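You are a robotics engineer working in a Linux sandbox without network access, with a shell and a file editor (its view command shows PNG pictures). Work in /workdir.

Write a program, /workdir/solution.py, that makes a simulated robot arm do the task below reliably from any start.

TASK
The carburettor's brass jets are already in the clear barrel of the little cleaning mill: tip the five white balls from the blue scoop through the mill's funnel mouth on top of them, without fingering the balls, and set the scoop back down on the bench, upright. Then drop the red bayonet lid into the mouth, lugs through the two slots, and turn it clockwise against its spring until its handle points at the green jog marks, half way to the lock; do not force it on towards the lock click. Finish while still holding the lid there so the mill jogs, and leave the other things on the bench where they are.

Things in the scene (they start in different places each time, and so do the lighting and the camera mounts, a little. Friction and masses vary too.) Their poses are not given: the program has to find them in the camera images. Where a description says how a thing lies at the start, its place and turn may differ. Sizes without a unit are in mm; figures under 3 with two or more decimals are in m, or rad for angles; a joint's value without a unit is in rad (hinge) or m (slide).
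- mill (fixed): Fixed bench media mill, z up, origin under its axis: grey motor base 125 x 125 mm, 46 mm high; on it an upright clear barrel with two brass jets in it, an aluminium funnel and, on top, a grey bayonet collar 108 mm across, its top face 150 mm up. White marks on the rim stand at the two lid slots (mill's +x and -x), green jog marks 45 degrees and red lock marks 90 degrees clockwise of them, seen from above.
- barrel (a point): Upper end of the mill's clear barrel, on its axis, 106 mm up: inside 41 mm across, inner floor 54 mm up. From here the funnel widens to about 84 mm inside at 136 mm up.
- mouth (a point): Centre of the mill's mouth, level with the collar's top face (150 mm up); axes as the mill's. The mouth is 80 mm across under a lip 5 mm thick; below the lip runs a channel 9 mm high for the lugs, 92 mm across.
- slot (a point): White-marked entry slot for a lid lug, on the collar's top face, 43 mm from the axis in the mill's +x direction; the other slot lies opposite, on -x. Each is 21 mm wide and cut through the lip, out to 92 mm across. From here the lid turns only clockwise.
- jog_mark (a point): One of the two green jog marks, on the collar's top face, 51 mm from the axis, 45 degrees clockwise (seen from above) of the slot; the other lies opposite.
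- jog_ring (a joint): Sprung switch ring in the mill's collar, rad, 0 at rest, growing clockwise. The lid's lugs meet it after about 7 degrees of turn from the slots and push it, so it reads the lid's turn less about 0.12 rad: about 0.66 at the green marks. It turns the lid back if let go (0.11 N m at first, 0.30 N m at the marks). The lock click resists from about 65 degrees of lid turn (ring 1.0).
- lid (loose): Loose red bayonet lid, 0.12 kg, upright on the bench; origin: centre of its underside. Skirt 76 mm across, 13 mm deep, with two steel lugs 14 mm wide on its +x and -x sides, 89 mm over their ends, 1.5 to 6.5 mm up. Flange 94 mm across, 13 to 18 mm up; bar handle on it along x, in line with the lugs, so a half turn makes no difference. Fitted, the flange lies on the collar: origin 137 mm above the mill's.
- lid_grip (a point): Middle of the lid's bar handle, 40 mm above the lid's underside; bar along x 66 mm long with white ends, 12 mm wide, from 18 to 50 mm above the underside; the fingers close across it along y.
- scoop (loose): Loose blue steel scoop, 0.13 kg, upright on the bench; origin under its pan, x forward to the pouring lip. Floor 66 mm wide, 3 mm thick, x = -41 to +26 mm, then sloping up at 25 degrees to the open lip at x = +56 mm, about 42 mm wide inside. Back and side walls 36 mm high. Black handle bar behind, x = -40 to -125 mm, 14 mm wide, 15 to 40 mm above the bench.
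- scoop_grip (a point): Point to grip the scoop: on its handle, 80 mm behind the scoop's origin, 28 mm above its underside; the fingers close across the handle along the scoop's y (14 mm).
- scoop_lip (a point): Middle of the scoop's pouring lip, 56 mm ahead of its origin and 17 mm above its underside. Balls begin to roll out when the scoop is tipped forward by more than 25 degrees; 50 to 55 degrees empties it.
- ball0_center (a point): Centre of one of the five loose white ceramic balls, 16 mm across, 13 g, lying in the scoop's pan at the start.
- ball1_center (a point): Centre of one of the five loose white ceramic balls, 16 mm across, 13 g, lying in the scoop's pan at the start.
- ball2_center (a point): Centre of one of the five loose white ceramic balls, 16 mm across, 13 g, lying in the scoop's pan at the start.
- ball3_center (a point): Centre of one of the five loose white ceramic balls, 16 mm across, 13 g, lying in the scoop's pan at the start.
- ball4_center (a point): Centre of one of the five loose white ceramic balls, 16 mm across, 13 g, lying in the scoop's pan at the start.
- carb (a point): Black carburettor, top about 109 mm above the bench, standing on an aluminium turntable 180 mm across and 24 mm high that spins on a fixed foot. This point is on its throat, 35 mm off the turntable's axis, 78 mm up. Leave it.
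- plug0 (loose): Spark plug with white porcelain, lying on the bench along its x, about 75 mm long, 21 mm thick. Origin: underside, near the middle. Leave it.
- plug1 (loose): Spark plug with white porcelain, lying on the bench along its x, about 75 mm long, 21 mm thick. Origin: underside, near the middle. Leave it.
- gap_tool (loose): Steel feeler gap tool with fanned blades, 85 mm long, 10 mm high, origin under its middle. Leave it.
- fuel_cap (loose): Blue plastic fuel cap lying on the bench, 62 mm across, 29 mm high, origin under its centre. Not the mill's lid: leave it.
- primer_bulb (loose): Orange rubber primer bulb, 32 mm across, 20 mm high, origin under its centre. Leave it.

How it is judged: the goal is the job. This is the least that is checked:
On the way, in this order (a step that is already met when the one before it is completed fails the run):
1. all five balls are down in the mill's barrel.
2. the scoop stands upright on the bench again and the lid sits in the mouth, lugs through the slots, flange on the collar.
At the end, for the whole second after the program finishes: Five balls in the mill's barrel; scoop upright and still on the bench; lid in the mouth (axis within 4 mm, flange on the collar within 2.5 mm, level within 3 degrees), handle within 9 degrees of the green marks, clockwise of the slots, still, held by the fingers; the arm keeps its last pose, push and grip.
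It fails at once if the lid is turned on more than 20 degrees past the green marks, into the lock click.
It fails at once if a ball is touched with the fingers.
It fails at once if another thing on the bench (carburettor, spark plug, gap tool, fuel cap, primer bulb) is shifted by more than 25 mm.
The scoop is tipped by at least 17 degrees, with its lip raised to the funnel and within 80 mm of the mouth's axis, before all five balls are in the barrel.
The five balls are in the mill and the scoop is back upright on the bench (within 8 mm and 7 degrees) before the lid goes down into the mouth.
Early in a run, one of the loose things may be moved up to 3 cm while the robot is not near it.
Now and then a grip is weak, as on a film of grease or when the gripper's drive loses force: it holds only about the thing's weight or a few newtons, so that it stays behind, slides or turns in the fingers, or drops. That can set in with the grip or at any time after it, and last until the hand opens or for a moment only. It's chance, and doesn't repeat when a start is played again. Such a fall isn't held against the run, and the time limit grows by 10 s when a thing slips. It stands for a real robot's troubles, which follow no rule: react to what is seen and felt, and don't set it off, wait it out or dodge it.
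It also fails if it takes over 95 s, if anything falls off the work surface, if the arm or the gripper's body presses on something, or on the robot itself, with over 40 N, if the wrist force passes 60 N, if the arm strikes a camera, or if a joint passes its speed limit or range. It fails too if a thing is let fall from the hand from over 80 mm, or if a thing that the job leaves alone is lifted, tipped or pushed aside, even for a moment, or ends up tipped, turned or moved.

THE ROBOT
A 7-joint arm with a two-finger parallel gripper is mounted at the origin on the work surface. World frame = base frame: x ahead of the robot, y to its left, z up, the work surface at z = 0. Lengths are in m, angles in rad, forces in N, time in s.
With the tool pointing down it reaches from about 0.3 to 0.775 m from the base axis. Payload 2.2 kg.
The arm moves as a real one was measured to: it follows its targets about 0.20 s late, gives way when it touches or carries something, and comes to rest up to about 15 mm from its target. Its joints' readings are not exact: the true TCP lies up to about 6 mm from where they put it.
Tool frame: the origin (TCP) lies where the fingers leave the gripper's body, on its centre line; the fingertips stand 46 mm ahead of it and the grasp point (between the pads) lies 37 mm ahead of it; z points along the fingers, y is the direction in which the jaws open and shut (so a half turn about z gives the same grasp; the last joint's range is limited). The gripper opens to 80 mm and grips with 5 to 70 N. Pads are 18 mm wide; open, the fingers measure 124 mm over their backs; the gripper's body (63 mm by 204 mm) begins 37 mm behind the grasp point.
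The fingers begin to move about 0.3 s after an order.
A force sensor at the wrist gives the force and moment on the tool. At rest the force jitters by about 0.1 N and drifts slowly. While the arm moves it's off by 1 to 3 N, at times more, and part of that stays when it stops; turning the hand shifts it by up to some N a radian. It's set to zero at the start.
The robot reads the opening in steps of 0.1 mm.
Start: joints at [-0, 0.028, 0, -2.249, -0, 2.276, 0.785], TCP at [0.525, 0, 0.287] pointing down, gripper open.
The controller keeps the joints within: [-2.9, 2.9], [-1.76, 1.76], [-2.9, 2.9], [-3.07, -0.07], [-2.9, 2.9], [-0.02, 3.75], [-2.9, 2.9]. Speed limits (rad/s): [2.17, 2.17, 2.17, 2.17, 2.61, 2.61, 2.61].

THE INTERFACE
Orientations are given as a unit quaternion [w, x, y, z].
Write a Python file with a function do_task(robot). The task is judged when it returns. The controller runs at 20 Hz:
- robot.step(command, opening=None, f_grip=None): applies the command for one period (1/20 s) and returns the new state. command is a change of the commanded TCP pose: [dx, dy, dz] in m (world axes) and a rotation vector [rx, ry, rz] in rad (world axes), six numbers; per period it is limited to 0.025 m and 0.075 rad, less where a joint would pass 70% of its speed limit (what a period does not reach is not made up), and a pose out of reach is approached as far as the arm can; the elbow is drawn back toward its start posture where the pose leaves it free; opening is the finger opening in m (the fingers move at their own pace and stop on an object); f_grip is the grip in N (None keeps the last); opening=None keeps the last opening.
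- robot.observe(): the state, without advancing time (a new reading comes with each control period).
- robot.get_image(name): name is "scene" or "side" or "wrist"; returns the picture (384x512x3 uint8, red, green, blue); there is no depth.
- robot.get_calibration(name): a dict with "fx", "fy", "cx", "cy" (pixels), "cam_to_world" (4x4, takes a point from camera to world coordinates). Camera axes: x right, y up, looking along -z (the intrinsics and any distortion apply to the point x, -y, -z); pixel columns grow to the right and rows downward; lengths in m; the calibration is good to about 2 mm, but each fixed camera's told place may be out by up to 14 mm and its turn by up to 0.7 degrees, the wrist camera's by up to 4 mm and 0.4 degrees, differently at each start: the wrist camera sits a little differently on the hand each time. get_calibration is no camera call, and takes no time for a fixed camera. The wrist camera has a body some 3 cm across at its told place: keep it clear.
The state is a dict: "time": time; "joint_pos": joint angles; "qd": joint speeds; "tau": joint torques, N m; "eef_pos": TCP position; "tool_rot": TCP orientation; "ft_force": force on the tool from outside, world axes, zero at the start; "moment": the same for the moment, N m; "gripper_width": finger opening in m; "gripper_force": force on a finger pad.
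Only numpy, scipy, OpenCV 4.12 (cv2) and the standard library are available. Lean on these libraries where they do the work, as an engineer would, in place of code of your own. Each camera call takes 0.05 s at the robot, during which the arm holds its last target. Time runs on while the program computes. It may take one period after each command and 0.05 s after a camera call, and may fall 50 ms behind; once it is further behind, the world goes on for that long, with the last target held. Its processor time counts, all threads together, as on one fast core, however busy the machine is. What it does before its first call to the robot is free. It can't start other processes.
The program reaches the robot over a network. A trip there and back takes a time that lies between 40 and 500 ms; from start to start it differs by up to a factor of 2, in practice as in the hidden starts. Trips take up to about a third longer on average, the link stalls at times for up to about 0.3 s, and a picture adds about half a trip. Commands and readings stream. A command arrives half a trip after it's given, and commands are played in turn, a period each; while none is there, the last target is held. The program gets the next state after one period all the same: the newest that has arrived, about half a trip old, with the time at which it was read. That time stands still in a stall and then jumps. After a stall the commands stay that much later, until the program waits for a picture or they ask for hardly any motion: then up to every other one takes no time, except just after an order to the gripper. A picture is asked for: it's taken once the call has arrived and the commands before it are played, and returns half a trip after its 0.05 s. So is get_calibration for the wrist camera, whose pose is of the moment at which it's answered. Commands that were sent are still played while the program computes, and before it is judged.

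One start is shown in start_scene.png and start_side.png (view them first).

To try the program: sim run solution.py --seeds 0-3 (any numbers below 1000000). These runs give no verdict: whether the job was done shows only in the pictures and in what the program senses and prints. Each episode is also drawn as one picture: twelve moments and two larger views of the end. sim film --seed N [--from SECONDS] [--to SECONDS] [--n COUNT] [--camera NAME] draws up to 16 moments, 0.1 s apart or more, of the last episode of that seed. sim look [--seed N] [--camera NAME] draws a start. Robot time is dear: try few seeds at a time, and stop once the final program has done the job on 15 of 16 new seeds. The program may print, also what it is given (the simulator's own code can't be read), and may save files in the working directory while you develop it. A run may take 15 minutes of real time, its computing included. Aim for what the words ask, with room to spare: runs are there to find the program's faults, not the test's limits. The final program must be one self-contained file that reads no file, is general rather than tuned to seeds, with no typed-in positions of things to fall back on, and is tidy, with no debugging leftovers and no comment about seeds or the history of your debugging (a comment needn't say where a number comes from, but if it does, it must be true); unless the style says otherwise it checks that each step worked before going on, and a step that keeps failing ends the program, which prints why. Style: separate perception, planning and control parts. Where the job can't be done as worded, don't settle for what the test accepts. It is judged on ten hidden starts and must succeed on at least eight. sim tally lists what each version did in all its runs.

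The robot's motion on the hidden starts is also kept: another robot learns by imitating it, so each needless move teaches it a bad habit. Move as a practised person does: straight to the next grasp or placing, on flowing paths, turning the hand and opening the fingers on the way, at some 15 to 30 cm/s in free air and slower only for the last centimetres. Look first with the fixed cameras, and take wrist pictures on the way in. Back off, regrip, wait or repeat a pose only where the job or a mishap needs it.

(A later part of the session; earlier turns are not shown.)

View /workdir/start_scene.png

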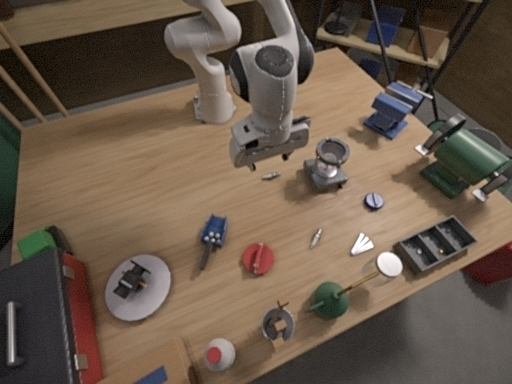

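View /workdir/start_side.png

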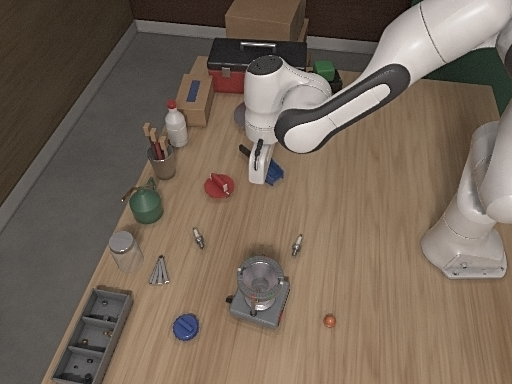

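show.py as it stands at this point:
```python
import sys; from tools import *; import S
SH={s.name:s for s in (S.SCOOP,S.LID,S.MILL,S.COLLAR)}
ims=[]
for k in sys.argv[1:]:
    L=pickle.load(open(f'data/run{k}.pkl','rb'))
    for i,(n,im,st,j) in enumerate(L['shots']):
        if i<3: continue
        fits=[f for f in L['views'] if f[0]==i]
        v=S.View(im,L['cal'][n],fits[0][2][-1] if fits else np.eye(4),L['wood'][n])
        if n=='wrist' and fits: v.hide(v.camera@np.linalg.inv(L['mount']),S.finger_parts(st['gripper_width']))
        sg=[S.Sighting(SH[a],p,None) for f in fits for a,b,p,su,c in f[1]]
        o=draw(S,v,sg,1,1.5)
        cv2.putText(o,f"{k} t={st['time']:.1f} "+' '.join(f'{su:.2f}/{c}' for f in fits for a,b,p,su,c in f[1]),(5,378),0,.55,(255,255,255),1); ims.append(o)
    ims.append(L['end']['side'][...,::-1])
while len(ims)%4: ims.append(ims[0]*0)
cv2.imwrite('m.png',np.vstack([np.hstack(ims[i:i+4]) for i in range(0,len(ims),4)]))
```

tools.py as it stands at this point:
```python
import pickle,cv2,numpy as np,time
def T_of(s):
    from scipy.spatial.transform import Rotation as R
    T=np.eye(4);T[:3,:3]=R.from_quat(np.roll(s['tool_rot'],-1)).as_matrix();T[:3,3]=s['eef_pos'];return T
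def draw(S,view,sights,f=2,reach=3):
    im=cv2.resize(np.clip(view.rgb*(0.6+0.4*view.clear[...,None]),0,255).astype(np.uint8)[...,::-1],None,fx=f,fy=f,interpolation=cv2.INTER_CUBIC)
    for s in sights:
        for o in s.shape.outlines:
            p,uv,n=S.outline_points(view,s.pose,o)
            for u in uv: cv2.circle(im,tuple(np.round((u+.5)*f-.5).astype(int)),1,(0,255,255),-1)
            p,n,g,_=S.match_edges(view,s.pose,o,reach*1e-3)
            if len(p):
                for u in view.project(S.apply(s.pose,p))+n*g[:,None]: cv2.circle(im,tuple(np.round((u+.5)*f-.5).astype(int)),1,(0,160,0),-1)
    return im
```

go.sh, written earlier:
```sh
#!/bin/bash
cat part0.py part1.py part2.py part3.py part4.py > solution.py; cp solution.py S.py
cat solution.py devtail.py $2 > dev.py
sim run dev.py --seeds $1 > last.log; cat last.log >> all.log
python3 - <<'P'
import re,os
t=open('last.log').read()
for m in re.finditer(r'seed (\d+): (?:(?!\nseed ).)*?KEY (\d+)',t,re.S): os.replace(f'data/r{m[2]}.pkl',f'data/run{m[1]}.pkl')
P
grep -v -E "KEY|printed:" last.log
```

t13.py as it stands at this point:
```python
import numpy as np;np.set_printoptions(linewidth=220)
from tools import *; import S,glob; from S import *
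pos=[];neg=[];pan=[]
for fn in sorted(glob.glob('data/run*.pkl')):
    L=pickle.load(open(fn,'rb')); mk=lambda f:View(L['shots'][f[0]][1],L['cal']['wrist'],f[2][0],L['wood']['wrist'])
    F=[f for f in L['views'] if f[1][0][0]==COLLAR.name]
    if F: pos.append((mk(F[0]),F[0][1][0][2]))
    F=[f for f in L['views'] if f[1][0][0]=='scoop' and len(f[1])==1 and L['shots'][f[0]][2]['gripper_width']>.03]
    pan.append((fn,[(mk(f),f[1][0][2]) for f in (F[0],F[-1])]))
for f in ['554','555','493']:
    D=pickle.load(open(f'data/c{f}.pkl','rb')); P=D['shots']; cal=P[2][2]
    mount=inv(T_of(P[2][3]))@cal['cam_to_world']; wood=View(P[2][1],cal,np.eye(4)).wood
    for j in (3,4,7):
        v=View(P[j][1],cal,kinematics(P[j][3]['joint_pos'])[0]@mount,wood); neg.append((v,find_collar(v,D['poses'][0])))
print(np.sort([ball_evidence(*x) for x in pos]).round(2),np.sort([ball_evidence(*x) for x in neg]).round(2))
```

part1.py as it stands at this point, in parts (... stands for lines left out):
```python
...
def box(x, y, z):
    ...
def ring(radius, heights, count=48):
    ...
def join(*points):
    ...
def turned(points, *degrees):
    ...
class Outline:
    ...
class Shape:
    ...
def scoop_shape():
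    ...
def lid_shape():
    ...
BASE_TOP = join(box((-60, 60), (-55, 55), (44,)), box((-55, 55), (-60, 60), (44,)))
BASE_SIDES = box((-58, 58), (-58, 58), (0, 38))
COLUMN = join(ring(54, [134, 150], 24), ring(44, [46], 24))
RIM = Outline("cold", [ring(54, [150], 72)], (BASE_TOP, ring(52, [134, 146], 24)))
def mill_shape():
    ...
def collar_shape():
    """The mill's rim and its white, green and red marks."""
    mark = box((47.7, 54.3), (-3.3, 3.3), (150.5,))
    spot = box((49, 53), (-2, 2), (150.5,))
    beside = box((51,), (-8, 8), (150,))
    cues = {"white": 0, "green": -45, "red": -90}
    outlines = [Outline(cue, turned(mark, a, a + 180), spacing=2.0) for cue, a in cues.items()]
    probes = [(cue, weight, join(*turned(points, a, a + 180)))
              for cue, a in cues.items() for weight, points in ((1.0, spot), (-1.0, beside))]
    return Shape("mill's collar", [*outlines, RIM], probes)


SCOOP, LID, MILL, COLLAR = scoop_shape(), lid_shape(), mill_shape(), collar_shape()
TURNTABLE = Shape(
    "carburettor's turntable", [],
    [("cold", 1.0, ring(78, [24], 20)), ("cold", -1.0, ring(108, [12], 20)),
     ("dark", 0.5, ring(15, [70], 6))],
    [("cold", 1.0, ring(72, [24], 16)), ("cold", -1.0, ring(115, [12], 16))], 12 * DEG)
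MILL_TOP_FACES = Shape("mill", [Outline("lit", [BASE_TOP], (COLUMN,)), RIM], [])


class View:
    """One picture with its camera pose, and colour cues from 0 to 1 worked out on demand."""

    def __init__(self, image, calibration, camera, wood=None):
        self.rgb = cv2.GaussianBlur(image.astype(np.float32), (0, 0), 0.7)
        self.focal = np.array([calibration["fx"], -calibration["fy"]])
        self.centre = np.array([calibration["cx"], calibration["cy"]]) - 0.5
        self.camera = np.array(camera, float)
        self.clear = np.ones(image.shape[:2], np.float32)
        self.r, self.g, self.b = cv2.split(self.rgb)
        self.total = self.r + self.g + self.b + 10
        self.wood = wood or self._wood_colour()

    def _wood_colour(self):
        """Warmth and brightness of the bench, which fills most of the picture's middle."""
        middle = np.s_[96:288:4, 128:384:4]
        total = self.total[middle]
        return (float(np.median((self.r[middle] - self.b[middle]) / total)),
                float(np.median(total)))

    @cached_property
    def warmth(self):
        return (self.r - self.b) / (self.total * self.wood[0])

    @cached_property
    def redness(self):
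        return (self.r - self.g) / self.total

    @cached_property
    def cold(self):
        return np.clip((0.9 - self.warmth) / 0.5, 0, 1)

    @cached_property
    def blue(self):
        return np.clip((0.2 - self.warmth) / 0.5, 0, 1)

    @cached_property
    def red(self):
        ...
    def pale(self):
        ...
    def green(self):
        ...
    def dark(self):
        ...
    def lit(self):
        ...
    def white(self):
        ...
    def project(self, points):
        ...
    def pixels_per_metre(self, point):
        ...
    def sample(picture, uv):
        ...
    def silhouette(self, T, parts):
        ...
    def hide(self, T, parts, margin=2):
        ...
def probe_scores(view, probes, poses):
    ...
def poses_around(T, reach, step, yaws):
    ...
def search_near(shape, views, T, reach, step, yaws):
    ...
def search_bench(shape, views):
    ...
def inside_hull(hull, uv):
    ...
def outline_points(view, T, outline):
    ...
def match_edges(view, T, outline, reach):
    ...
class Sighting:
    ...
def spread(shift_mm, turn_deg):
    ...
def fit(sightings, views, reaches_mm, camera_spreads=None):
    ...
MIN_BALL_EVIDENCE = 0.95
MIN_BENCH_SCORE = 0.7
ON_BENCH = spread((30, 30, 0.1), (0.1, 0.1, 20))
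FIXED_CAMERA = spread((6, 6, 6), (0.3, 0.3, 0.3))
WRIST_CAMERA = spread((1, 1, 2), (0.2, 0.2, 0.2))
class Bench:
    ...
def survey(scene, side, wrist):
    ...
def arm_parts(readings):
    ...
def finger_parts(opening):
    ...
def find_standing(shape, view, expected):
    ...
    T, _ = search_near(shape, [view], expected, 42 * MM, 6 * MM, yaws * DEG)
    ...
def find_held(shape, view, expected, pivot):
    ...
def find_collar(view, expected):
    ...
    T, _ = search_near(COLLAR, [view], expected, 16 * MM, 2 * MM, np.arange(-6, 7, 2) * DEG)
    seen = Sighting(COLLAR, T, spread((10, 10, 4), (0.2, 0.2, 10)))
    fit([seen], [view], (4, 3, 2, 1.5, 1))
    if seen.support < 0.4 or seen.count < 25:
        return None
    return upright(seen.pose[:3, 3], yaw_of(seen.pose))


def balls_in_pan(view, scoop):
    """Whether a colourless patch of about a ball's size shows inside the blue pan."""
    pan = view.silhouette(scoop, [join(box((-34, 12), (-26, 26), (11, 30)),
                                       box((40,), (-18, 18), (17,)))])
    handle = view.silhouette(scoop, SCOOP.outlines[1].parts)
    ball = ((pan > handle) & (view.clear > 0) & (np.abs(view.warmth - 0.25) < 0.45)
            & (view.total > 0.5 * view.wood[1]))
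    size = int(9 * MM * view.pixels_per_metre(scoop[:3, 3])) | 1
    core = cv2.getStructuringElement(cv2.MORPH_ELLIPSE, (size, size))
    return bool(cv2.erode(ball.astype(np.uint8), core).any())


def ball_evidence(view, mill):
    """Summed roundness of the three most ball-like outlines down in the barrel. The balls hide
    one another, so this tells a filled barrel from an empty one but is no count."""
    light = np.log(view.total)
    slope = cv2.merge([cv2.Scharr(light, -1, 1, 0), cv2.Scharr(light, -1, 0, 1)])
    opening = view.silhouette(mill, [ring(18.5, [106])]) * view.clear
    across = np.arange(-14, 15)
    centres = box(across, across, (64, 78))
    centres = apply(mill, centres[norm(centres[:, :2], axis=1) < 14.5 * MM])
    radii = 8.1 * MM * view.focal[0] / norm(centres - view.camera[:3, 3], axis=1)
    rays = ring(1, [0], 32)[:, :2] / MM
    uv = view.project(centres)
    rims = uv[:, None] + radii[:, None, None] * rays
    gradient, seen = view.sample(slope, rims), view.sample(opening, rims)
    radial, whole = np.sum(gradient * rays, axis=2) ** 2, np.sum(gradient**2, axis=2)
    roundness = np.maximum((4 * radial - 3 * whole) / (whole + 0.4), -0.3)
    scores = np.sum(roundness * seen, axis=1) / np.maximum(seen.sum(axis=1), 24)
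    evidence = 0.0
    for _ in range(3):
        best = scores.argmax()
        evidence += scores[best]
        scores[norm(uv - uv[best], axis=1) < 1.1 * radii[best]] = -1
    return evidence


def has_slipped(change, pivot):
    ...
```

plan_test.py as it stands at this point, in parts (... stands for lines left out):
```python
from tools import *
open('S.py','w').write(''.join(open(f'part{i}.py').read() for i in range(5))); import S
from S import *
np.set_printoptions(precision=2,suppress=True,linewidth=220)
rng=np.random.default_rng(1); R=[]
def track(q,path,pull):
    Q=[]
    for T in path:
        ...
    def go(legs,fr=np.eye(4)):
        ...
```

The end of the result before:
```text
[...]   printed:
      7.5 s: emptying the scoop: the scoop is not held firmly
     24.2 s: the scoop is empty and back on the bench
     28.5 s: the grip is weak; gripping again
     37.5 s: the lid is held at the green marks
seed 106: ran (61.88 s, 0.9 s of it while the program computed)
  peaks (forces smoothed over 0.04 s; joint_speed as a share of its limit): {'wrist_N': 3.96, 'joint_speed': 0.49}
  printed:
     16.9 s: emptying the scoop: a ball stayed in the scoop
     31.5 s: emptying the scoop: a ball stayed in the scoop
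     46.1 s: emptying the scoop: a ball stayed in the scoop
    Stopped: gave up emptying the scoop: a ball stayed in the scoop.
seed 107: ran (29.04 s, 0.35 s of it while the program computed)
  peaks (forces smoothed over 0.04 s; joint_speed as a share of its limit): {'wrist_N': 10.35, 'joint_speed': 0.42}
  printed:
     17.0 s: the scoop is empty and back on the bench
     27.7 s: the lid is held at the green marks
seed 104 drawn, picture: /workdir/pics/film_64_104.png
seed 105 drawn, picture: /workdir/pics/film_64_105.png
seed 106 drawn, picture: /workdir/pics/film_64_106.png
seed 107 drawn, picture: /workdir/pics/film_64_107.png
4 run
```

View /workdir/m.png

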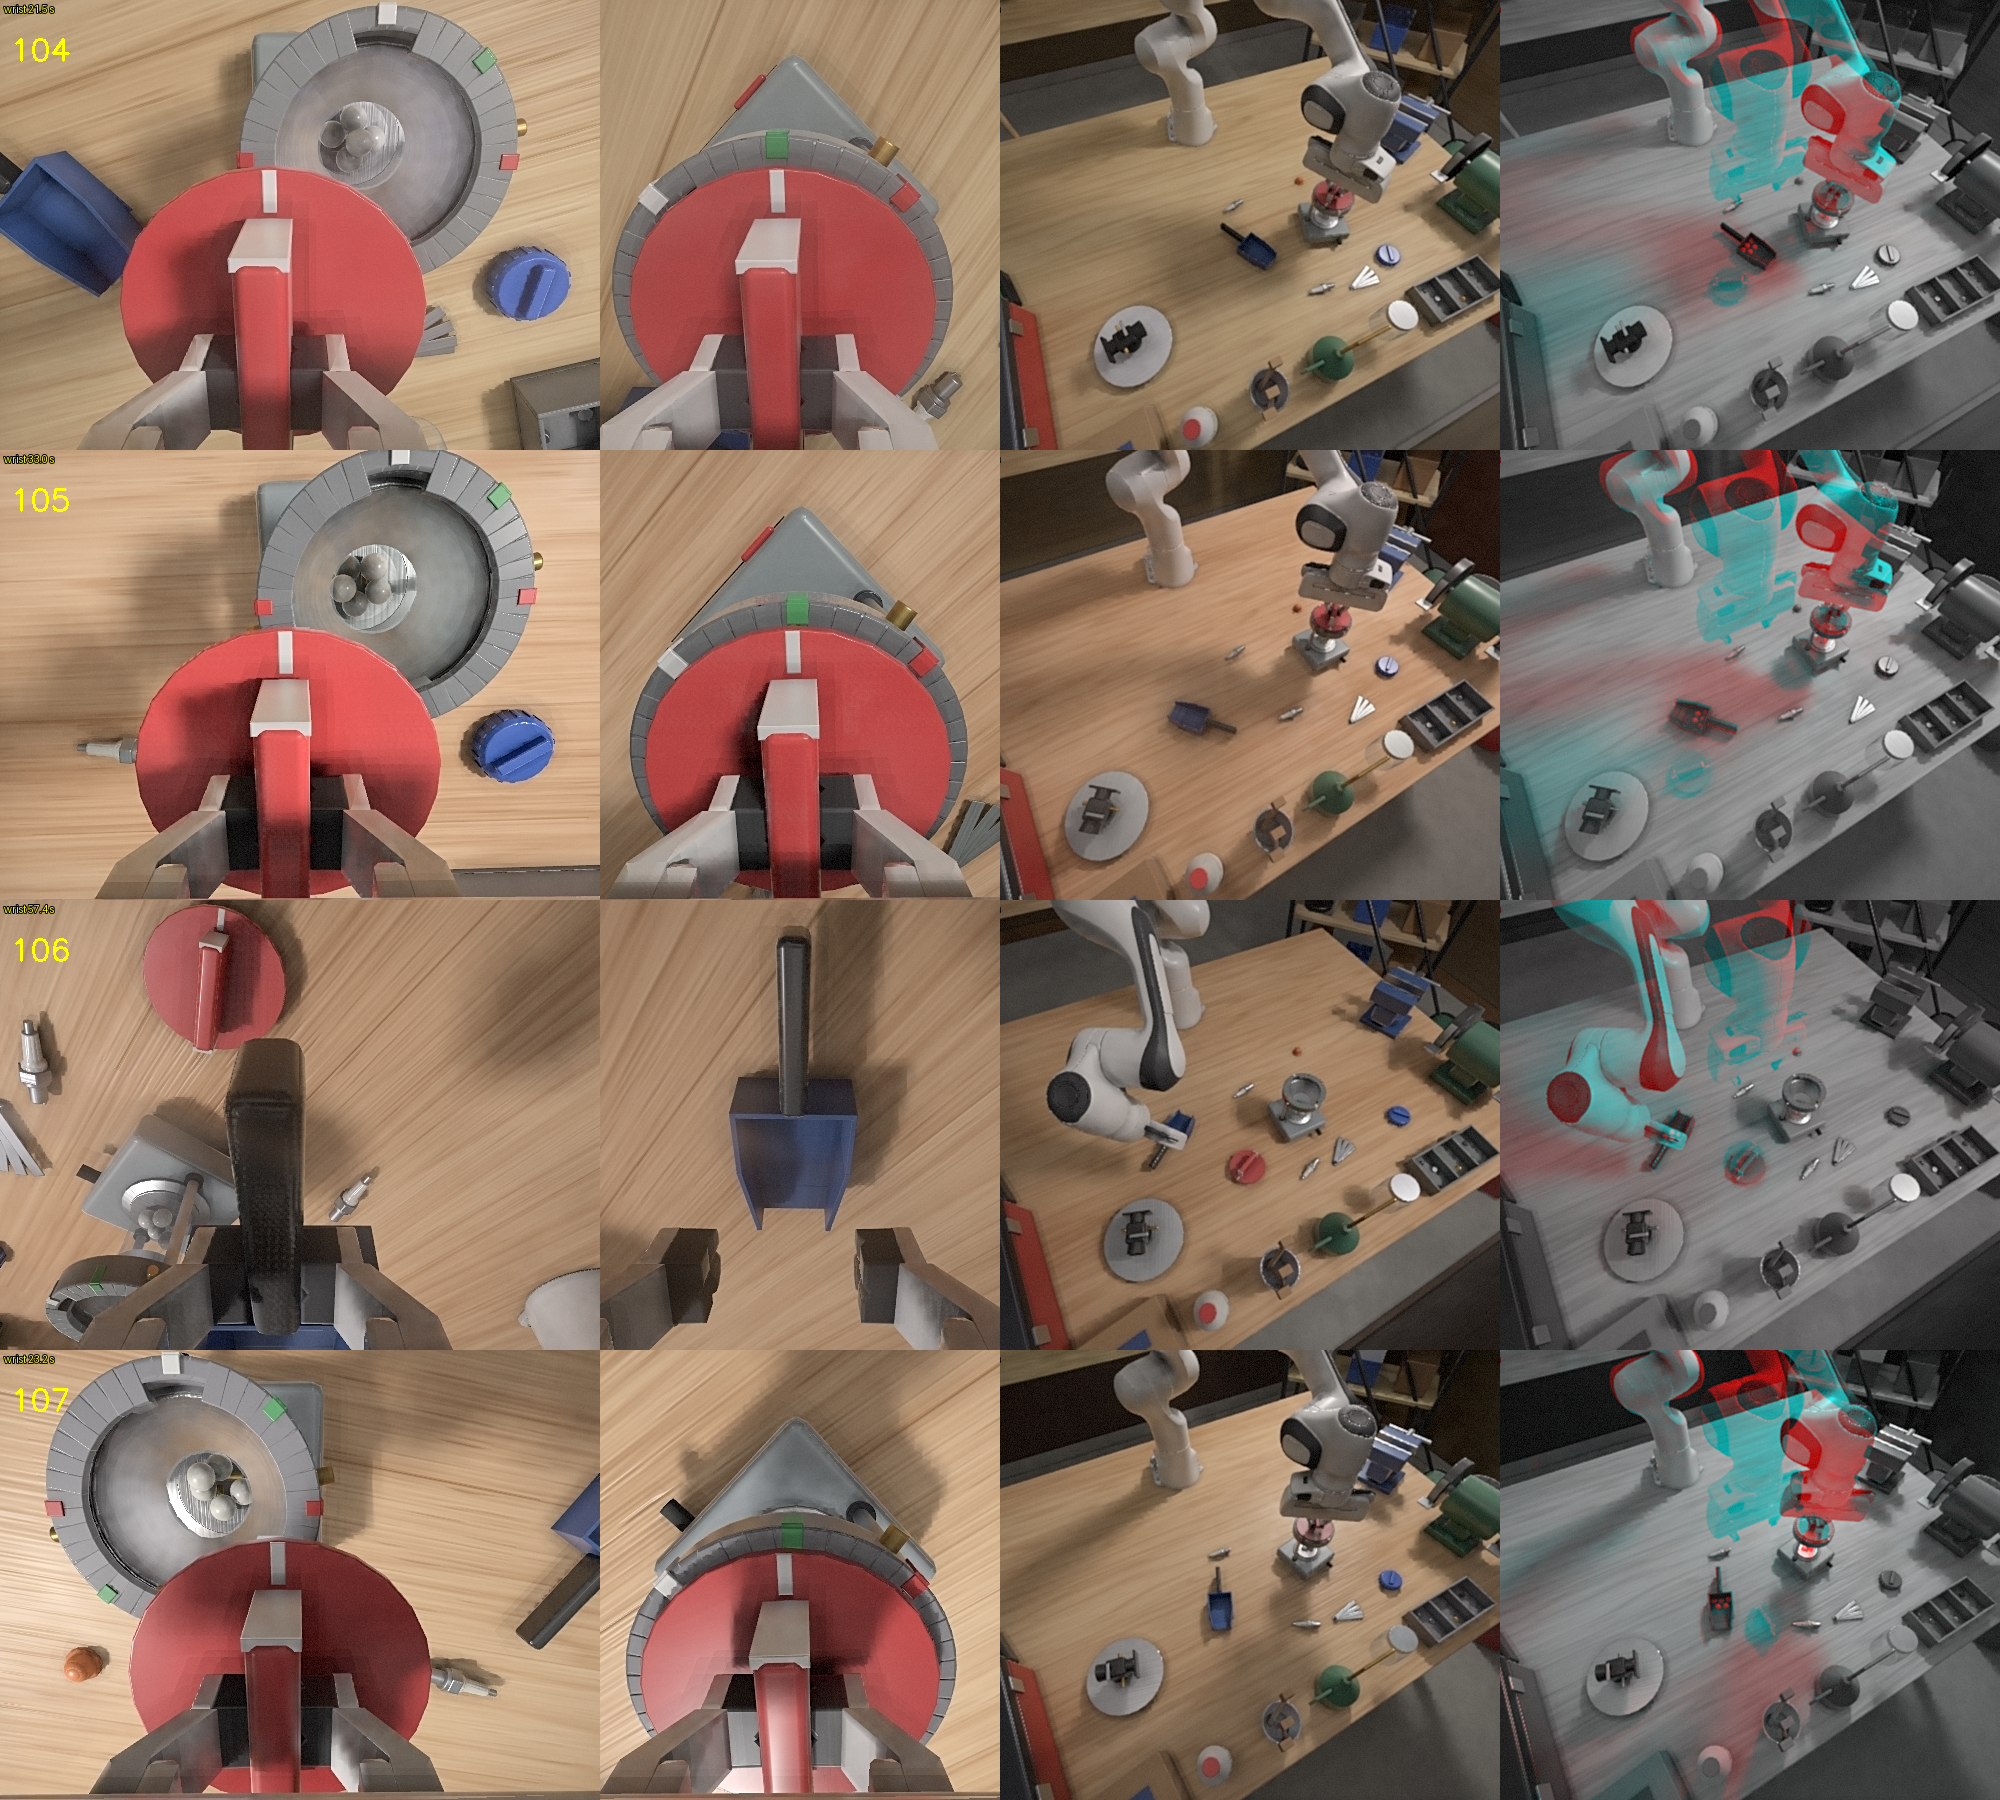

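```bash
cd /workdir && cp $(sim film --seed 107 --camera wrist --from 23.4 --to 29 --n 12 | cut -d' ' -f2) m1.png; cp $(sim film --seed 107 --camera side --from 25.8 --to 29 --n 2 | cut -d' ' -f2) m2.png; cp $(sim film --seed 105 --camera wrist --from 4.6 --to 7.6 --n 8 | cut -d' ' -f2) m3.png
```

View /workdir/m1.png

View /workdir/m2.png

View /workdir/m3.png

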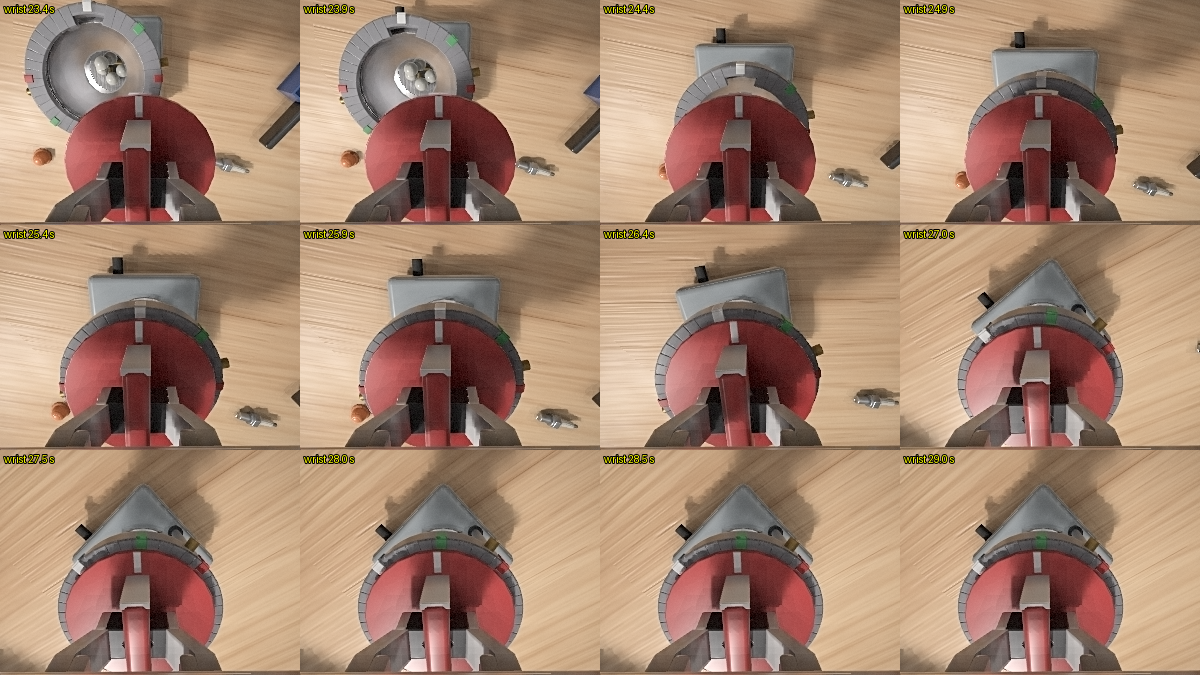

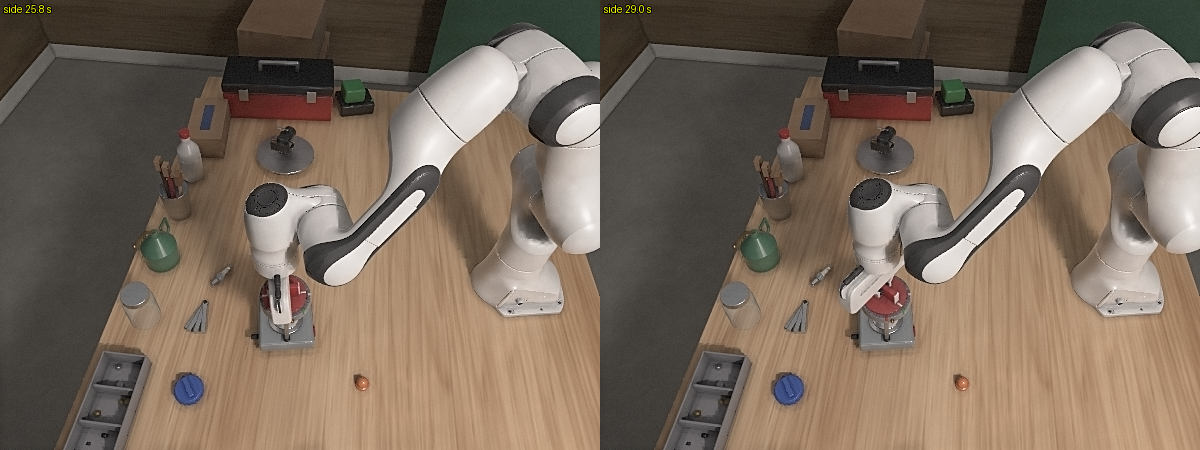

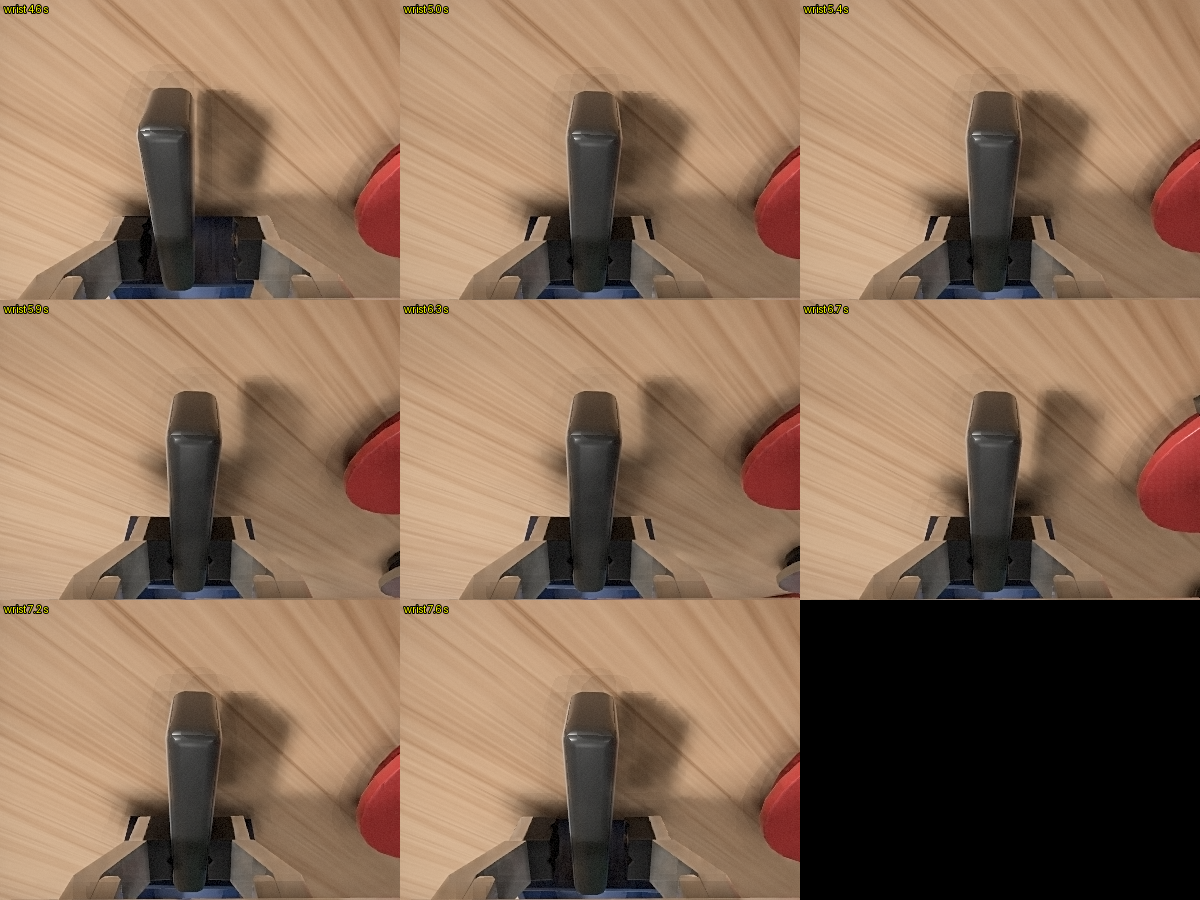

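```bash
cd /workdir && cat > f6.py <<'P'
def _stop(s,*a): raise Failure('dev stop')
Job.recover_scoop=_stop; Job.fit_lid=_stop
P
./go.sh 105-106 f6.py; python3 show.py 105 106
```

View /workdir/m.png

```text
seed 105: ran (9.36 s, 0.32 s of it while the program computed)
  peaks (forces smoothed over 0.04 s; joint_speed as a share of its limit): {'wrist_N': 1.95, 'joint_speed': 0.33}
           # 4.8 close_on [-0.  -0.6  0.2 -6.6  0.5  5.2]
           # held scoop None [(0.22, 13), (0.12, 13), (0.0, 0), (0.04, 3), (0.01, 1)]
      7.5 s: emptying the scoop: the scoop is not held firmly
    Stopped: dev stop.
seed 106: ran (18.42 s, 0.33 s of it while the program computed)
  peaks (forces smoothed over 0.04 s; joint_speed as a share of its limit): {'wrist_N': 7.43, 'joint_speed': 0.48}
           # 4.9 close_on [ 0.3  0.8 -0.1  7.9 -5.8 -2.9]
           # held scoop [ 1.3  1.9  2.2 -0.2  1.1 -0.2] [(0.56, 30)]
           # held scoop [ 1.9  1.5  1.1 -0.   0.7 -0.2] [(0.49, 27), (0.28, 26), (0.26, 25), (0.16, 13), (0.02, 2)]
     16.7 s: emptying the scoop: a ball stayed in the scoop
    Stopped: dev stop.
seed 105 drawn, picture: /workdir/pics/film_66_105.png
seed 106 drawn, picture: /workdir/pics/film_66_106.png
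2 run
```

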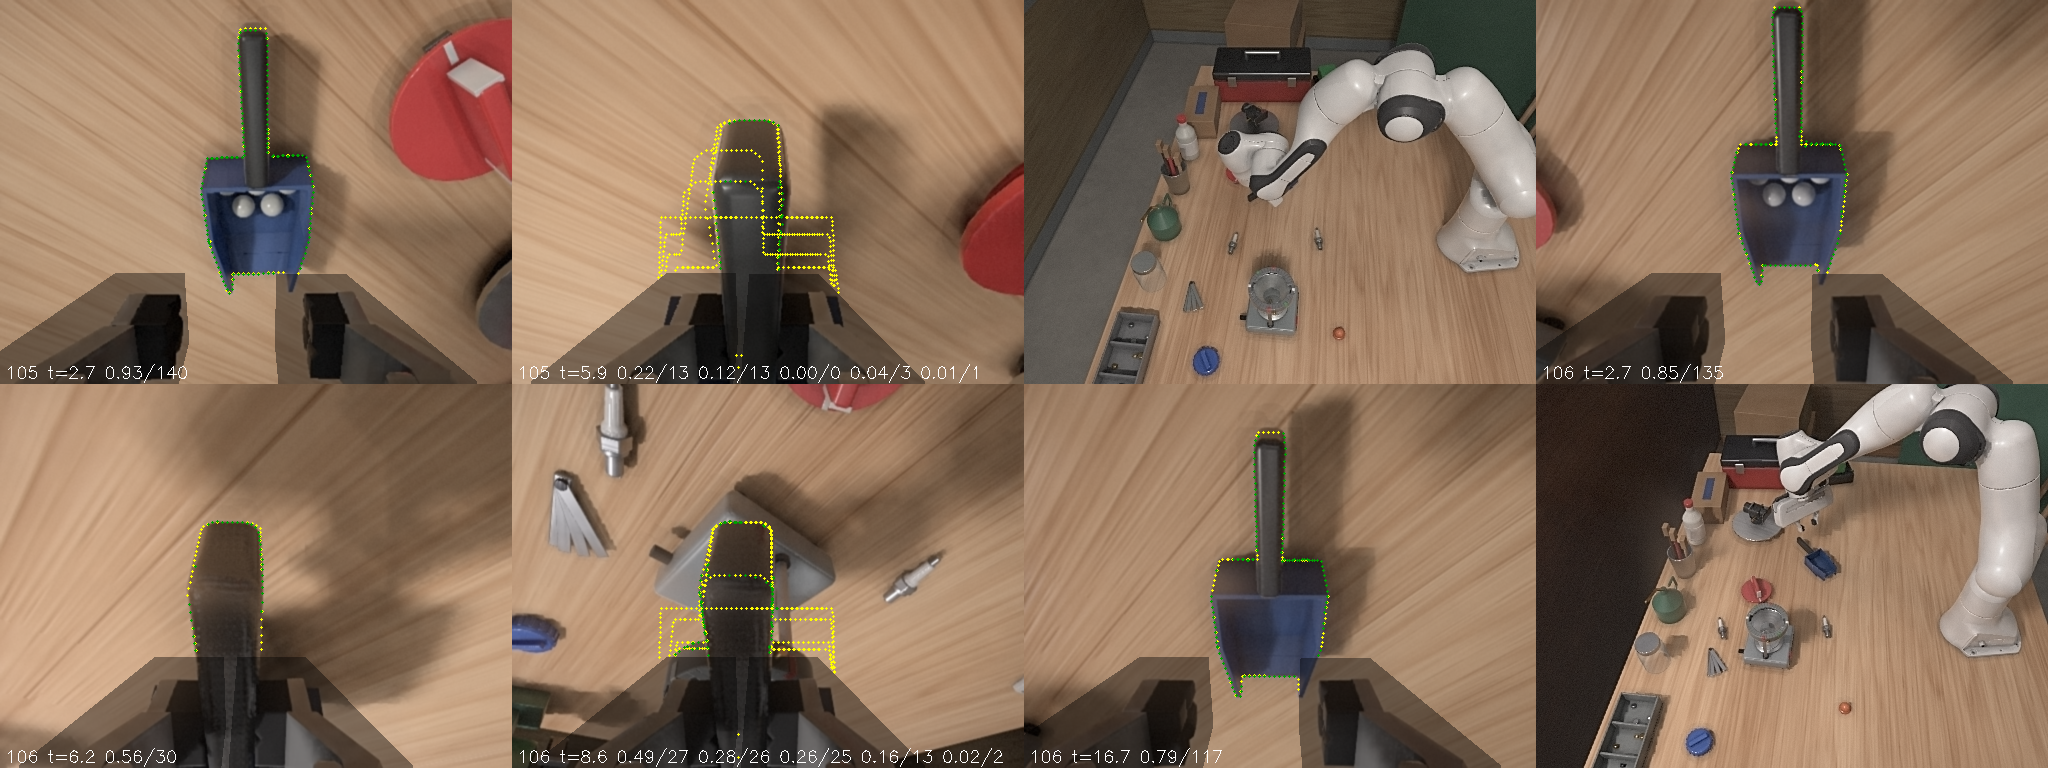

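```bash
cd /workdir && cat > t22.py <<'P'
from tools import *; import S,glob,re; from S import *
np.set_printoptions(precision=2,suppress=True,linewidth=220)
ims=[]
for fn in sorted(glob.glob('data/run*.pkl'),key=lambda s:int(re.findall(r'\d+',s)[0])):
    k=re.findall(r'\d+',fn)[0]; L=pickle.load(open(fn,'rb')); seen=set(); o=[]
    for f in L['views']:
        if len(f[1])>1 or f[0] in seen or f[1][0][0]!='scoop': continue
        seen.add(f[0]); sh=L['shots'][f[0]]; w=sh[2]['gripper_width']
        if w<.03: continue
        v=View(sh[1],L['cal']['wrist'],f[2][0],L['wood']['wrist']); v.hide(v.camera@inv(L['mount']),finger_parts(w)); T=f[1][0][2]
        pan=v.silhouette(T,[join(box((-34,12),(-26,26),(11,30)),box((40,),(-18,18),(17,)))]); h=v.silhouette(T,SCOOP.outlines[1].parts)
        m=(pan>h)&(v.clear>0); px=v.pixels_per_metre(T[:3,3])
        el=lambda d: cv2.getStructuringElement(cv2.MORPH_ELLIPSE,(int(d*MM*px)|1,)*2)
        low=cv2.min(cv2.min(v.r,v.g),v.b)
        core=cv2.erode(low*m,el(9)).max()
        th=cv2.erode(cv2.morphologyEx(low,cv2.MORPH_TOPHAT,el(22))*m,el(8)).max()
        o.append(f'{int(balls_in_pan(v,T))} core/wood {3*core/v.wood[1]:.2f} core/med {core/np.median(low[m]):.2f} top {3*th/v.wood[1]:.2f} |')
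        c=v.project(apply(T,np.array([0,0,.015]))); p=cv2.getRectSubPix(sh[1],(170,170),tuple(c))[...,::-1].copy(); cv2.putText(p,k,(2,14),0,.5,(0,255,255),1); ims.append(p)
    print(k,*o)
while len(ims)%10: ims.append(ims[0]*0)
cv2.imwrite('m.png',np.vstack([np.hstack(ims[i:i+10]) for i in range(0,len(ims),10)]))
P
python3 t22.py
```

View /workdir/m.png

```text
0 1 core/wood 1.25 core/med 3.22 top 1.04 | 0 core/wood 0.53 core/med 1.27 top 0.10 |
1 1 core/wood 1.34 core/med 2.51 top 1.11 | 0 core/wood 0.62 core/med 1.12 top 0.03 |
2 1 core/wood 1.63 core/med 3.83 top 1.53 | 0 core/wood 0.71 core/med 1.50 top 0.18 |
3 1 core/wood 1.25 core/med 2.47 top 1.16 | 0 core/wood 0.74 core/med 1.55 top 0.18 |
4 1 core/wood 1.12 core/med 2.57 top 1.02 | 0 core/wood 0.55 core/med 1.12 top 0.04 |
5 1 core/wood 1.25 core/med 3.13 top 1.20 | 0 core/wood 0.59 core/med 1.29 top 0.04 |
6 1 core/wood 1.21 core/med 4.20 top 1.14 | 0 core/wood 0.47 core/med 1.47 top 0.08 |
7 1 core/wood 0.85 core/med 2.00 top 0.65 | 0 core/wood 0.74 core/med 1.65 top 0.09 |
8 1 core/wood 1.25 core/med 4.47 top 1.21 | 0 core/wood 0.47 core/med 1.57 top 0.12 |
9 1 core/wood 1.25 core/med 3.18 top 0.99 | 0 core/wood 0.60 core/med 1.58 top 0.09 |
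11 1 core/wood 1.15 core/med 3.63 top 0.97 | 0 core/wood 0.45 core/med 1.41 top 0.11 |
12 1 core/wood 1.61 core/med 3.40 top 1.55 | 0 core/wood 0.66 core/med 1.33 top 0.10 |
13 1 core/wood 1.28 core/med 2.91 top 1.11 | 0 core/wood 0.56 core/med 1.18 top 0.03 |
14 1 core/wood 1.35 core/med 3.13 top 0.98 | 0 core/wood 0.52 core/med 1.16 top 0.02 |
15 1 core/wood 1.32 core/med 2.54 top 1.04 | 1 core/wood 1.32 core/med 2.60 top 1.04 | 0 core/wood 0.70 core/med 1.34 top 0.09 |
16 1 core/wood 1.44 core/med 3.52 top 1.19 | 1 core/wood 1.44 core/med 3.60 top 1.17 | 0 core/wood 0.58 core/med 1.43 top 0.09 |
17 1 core/wood 1.16 core/med 2.81 top 1.00 |
19 1 core/wood 1.40 core/med 2.70 top 1.20 | 0 core/wood 0.70 core/med 1.24 top 0.04 | 0 core/wood 0.72 core/med 1.22 top 0.04 |
24 1 core/wood 1.22 core/med 3.28 top 0.98 | 0 core/wood 0.51 core/med 1.33 top 0.10 |
25 1 core/wood 1.37 core/med 4.21 top 1.16 | 0 core/wood 0.57 core/med 1.77 top 0.12 |
26 1 core/wood 1.67 core/med 3.44 top 1.59 | 0 core/wood 0.69 core/med 1.26 top 0.04 |
27 1 core/wood 1.27 core/med 3.07 top 1.20 | 0 core/wood 0.59 core/med 1.23 top 0.02 |
28 1 core/wood 1.14 core/med 2.72 top 0.99 | 1 core/wood 1.34 core/med 2.80 top 1.21 | 0 core/wood 0.58 core/med 1.46 top 0.21 |
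105 1 core/wood 1.14 core/med 2.92 top 0.95 |
106 1 core/wood 1.13 core/med 2.46 top 0.80 | 1 core/wood 0.51 core/med 1.21 top 0.06 |
```

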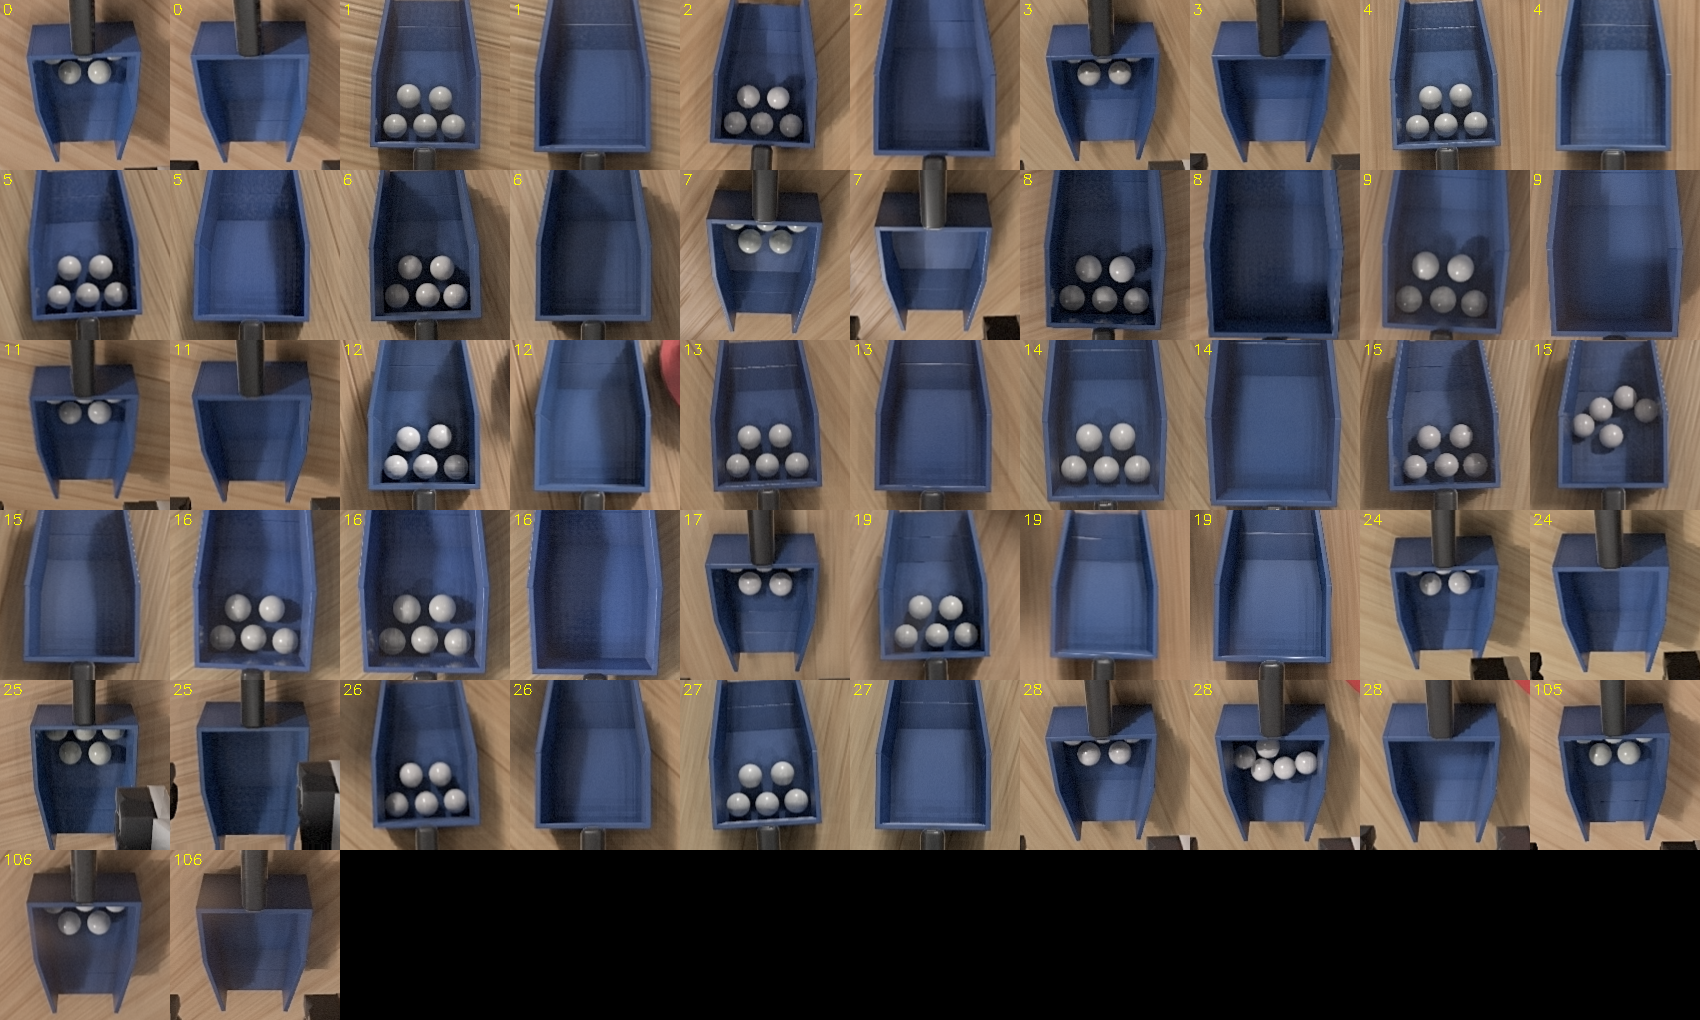

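```bash
cd /workdir && cp part1.py bak/part1_v2.py && python3 - <<'P'
s=open('part1.py').read()
old=s[s.index('def balls_in_pan'):s.index('def ball_evidence')]
new='''def balls_in_pan(view, scoop):
    """Whether a patch of about a ball's size is whiter than the blue pan all around it."""
    def disc(diameter):
        size = int(diameter * view.pixels_per_metre(scoop[:3, 3])) | 1
        return cv2.getStructuringElement(cv2.MORPH_ELLIPSE, (size, size))

    pan = view.silhouette(scoop, [join(box((-34, 12), (-26, 26), (11, 30)),
                                       box((40,), (-18, 18), (17,)))])
    inside = (pan > view.silhouette(scoop, SCOOP.outlines[1].parts)) * view.clear
    spots = cv2.morphologyEx(view.lowest, cv2.MORPH_TOPHAT, disc(22 * MM)) * inside
    return cv2.erode(spots, disc(8 * MM)).max() > 0.13 * view.wood[1]


'''
s=s.replace(old,new)
old='''    @cached_property
    def white(self):
        lowest = cv2.min(cv2.min(self.r, self.g), self.b)
        return np.clip((lowest / (cv2.blur(lowest, (51, 51)) + 5) - 1.1) / 0.4, 0, 1)
'''
new='''    @cached_property
    def lowest(self):
        return cv2.min(cv2.min(self.r, self.g), self.b)

    @cached_property
    def white(self):
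        return np.clip((self.lowest / (cv2.blur(self.lowest, (51, 51)) + 5) - 1.1) / 0.4, 0, 1)
'''
assert old in s; s=s.replace(old,new)
open('part1.py','w').write(s)
P
cat > t23.py <<'P'
import sys,glob,re
from tools import *
open('S2.py','w').write(''.join(open(f'part{i}.py').read() for i in range(5)))
from S2 import *
np.set_printoptions(precision=1,suppress=True,linewidth=220)
rng=np.random.default_rng(0); tot=[0,0]; tm=[]
for fn in sorted(glob.glob('data/run*.pkl'),key=lambda s:int(re.findall(r'\d+',s)[0])):
    k=re.findall(r'\d+',fn)[0]; L=pickle.load(open(fn,'rb')); seen=set(); o=[]
    for f in L['views']:
        if len(f[1])>1 or f[0] in seen or f[1][0][0]!='scoop': continue
        seen.add(f[0]); sh=L['shots'][f[0]]; w=sh[2]['gripper_width']
        if w>.03: continue
        v=View(sh[1],L['cal']['wrist'],f[2][0],L['wood']['wrist']); v.hide(v.camera@inv(L['mount']),finger_parts(w)); E=f[1][0][1]
        t=time.process_time(); T=find_held(SCOOP,v,E,SCOOP_GRIP); tm.append(time.process_time()-t); d=np.eye(4) if T is None else inv(E)@T
        off=apply(d,SCOOP_GRIP)-SCOOP_GRIP; bad=''
        if T is not None and not has_slipped(d,SCOOP_GRIP):
            n=[0,0]
            for _ in range(12):
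                E2=E@pose(off+rng.uniform(-1,1,3)*[.006,.005,.006]); T2=find_held(SCOOP,v,E2,SCOOP_GRIP)
                n[0]+=T2 is None; n[1]+=T2 is not None and has_slipped(inv(E2)@T2,SCOOP_GRIP)
            bad=n; tot[0]+=sum(n); tot[1]+=12
        o.append(f"{None if T is None else np.r_[off*1e3,rotvec_of(d)[1]/DEG]} {bad} |")
    print(k,*o)
print(tot,np.mean(tm),np.max(tm))
P
python3 t23.py
```

```text
0 [-0.8  2.5  0.5 -0.9] [0, np.int64(1)] | [-0.7  2.2 -0.4 -1.6] [1, np.int64(1)] |
1 [-0.3  2.3  0.3  3.4] [0, np.int64(0)] | [-0.3  2.4  0.3  3.5] [0, np.int64(0)] |
2 [-1.5 -0.9  0.   0.1] [0, np.int64(0)] | [-1.5 -0.7  0.4  0.5] [0, np.int64(0)] |
3 [-4.1  1.1  1.  -0.3] [0, np.int64(0)] | [-3.8  1.2  0.4 -0. ] [3, np.int64(1)] |
4 [ 0.5 -0.3 -1.1  1. ] [0, np.int64(0)] | [ 0.5 -0.3 -1.2  0.9] [0, np.int64(0)] |
5 [ 0.1 -0.9 -0.7  0.1] [0, np.int64(0)] | [-0.1 -1.3 -0.6  0.5] [1, np.int64(0)] |
6 [ 2.9 -1.5  2.   0.5] [0, np.int64(0)] | [ 3.  -1.5  1.4 -0.3] [0, np.int64(0)] |
7 [ 1.2 -1.2 -1.2 -0.6] [1, np.int64(1)] | [ 1.1 -0.8 -1.3 -0.2] [0, np.int64(0)] |
8 [ 0.8  1.3  8.2 -0.3] [0, np.int64(0)] | [ 0.8  1.3  8.3 -0.2] [0, np.int64(0)] |
9 [-2.7 -1.9  3.6 -0.5] [0, np.int64(0)] | [-2.7 -2.   3.5 -0.7] [0, np.int64(0)] |
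11 [-3.5  1.9  0.5 -0.1] [0, np.int64(0)] | [-3.4  1.7  0.2 -0.2] [3, np.int64(2)] |
12 [-1.3 -0.2  0.3  0. ] [0, np.int64(0)] | [-1.3  0.   0.4  0.2] [0, np.int64(0)] |
13 [ 2.8 -1.9  1.1  0.2] [0, np.int64(0)] | [ 2.9 -1.9  0.9 -0. ] [0, np.int64(0)] |
14 [ 2.2 -1.2  1.9 -0.1] [0, np.int64(0)] | [ 2.2 -1.3  1.9 -0.1] [0, np.int64(0)] |
15 [ 5.3  2.8  0.3 15.2]  | [-0.5  2.9  0.7 -0. ] [0, np.int64(0)] | [-0.4  3.2  1.4  0.4] [0, np.int64(0)] |
16 [ 0.4 -0.4  3.7  3.9] [0, np.int64(0)] | [-0.3  0.5  2.3  3.8] [0, np.int64(0)] |
17 [ 0.2 -0.9 -0.8 -0.2] [1, np.int64(0)] | [ 3.6 -1.  -2.1 46.6]  |
19 [-1.2  1.6  1.5  0.2] [0, np.int64(0)] | [-2.7  1.6 -1.9 37.4]  | [1.6 1.6 4.5 0.2] [0, np.int64(0)] | [ 1.5  1.7  4.3 -0. ] [0, np.int64(0)] |
24 [-0.9 -3.8 -4.3 -0.5] [0, np.int64(0)] | [-0.9 -3.8 -4.2 -0.5] [0, np.int64(0)] |
25 [ 1.3 -2.6 -1.7 -1. ] [0, np.int64(1)] | [ 0.8 -2.7 -0.8 -1.5] [0, np.int64(0)] |
26 [3.4 0.3 2.3 0.7] [0, np.int64(0)] | [ 3.4  0.4  1.5 -0.2] [0, np.int64(0)] |
27 [ 1.4 -2.3 -0.3  0.2] [0, np.int64(0)] | [ 1.4 -2.4 -1.4  6.9]  |
28 [-0.6 -1.9  0.  21.6]  | [ 0.6 -3.3 -3.9  0.2] [0, np.int64(0)] | [ 0.5 -3.4 -3.4 -0.2] [2, np.int64(0)] |
105 None  |
106 [1.3 1.9 2.2 1.1] [1, np.int64(0)] | [1.9 1.5 1.1 0.7] [5, np.int64(1)] |
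[np.int64(26), 564] 0.018629433754717012 0.05829690699999901
```

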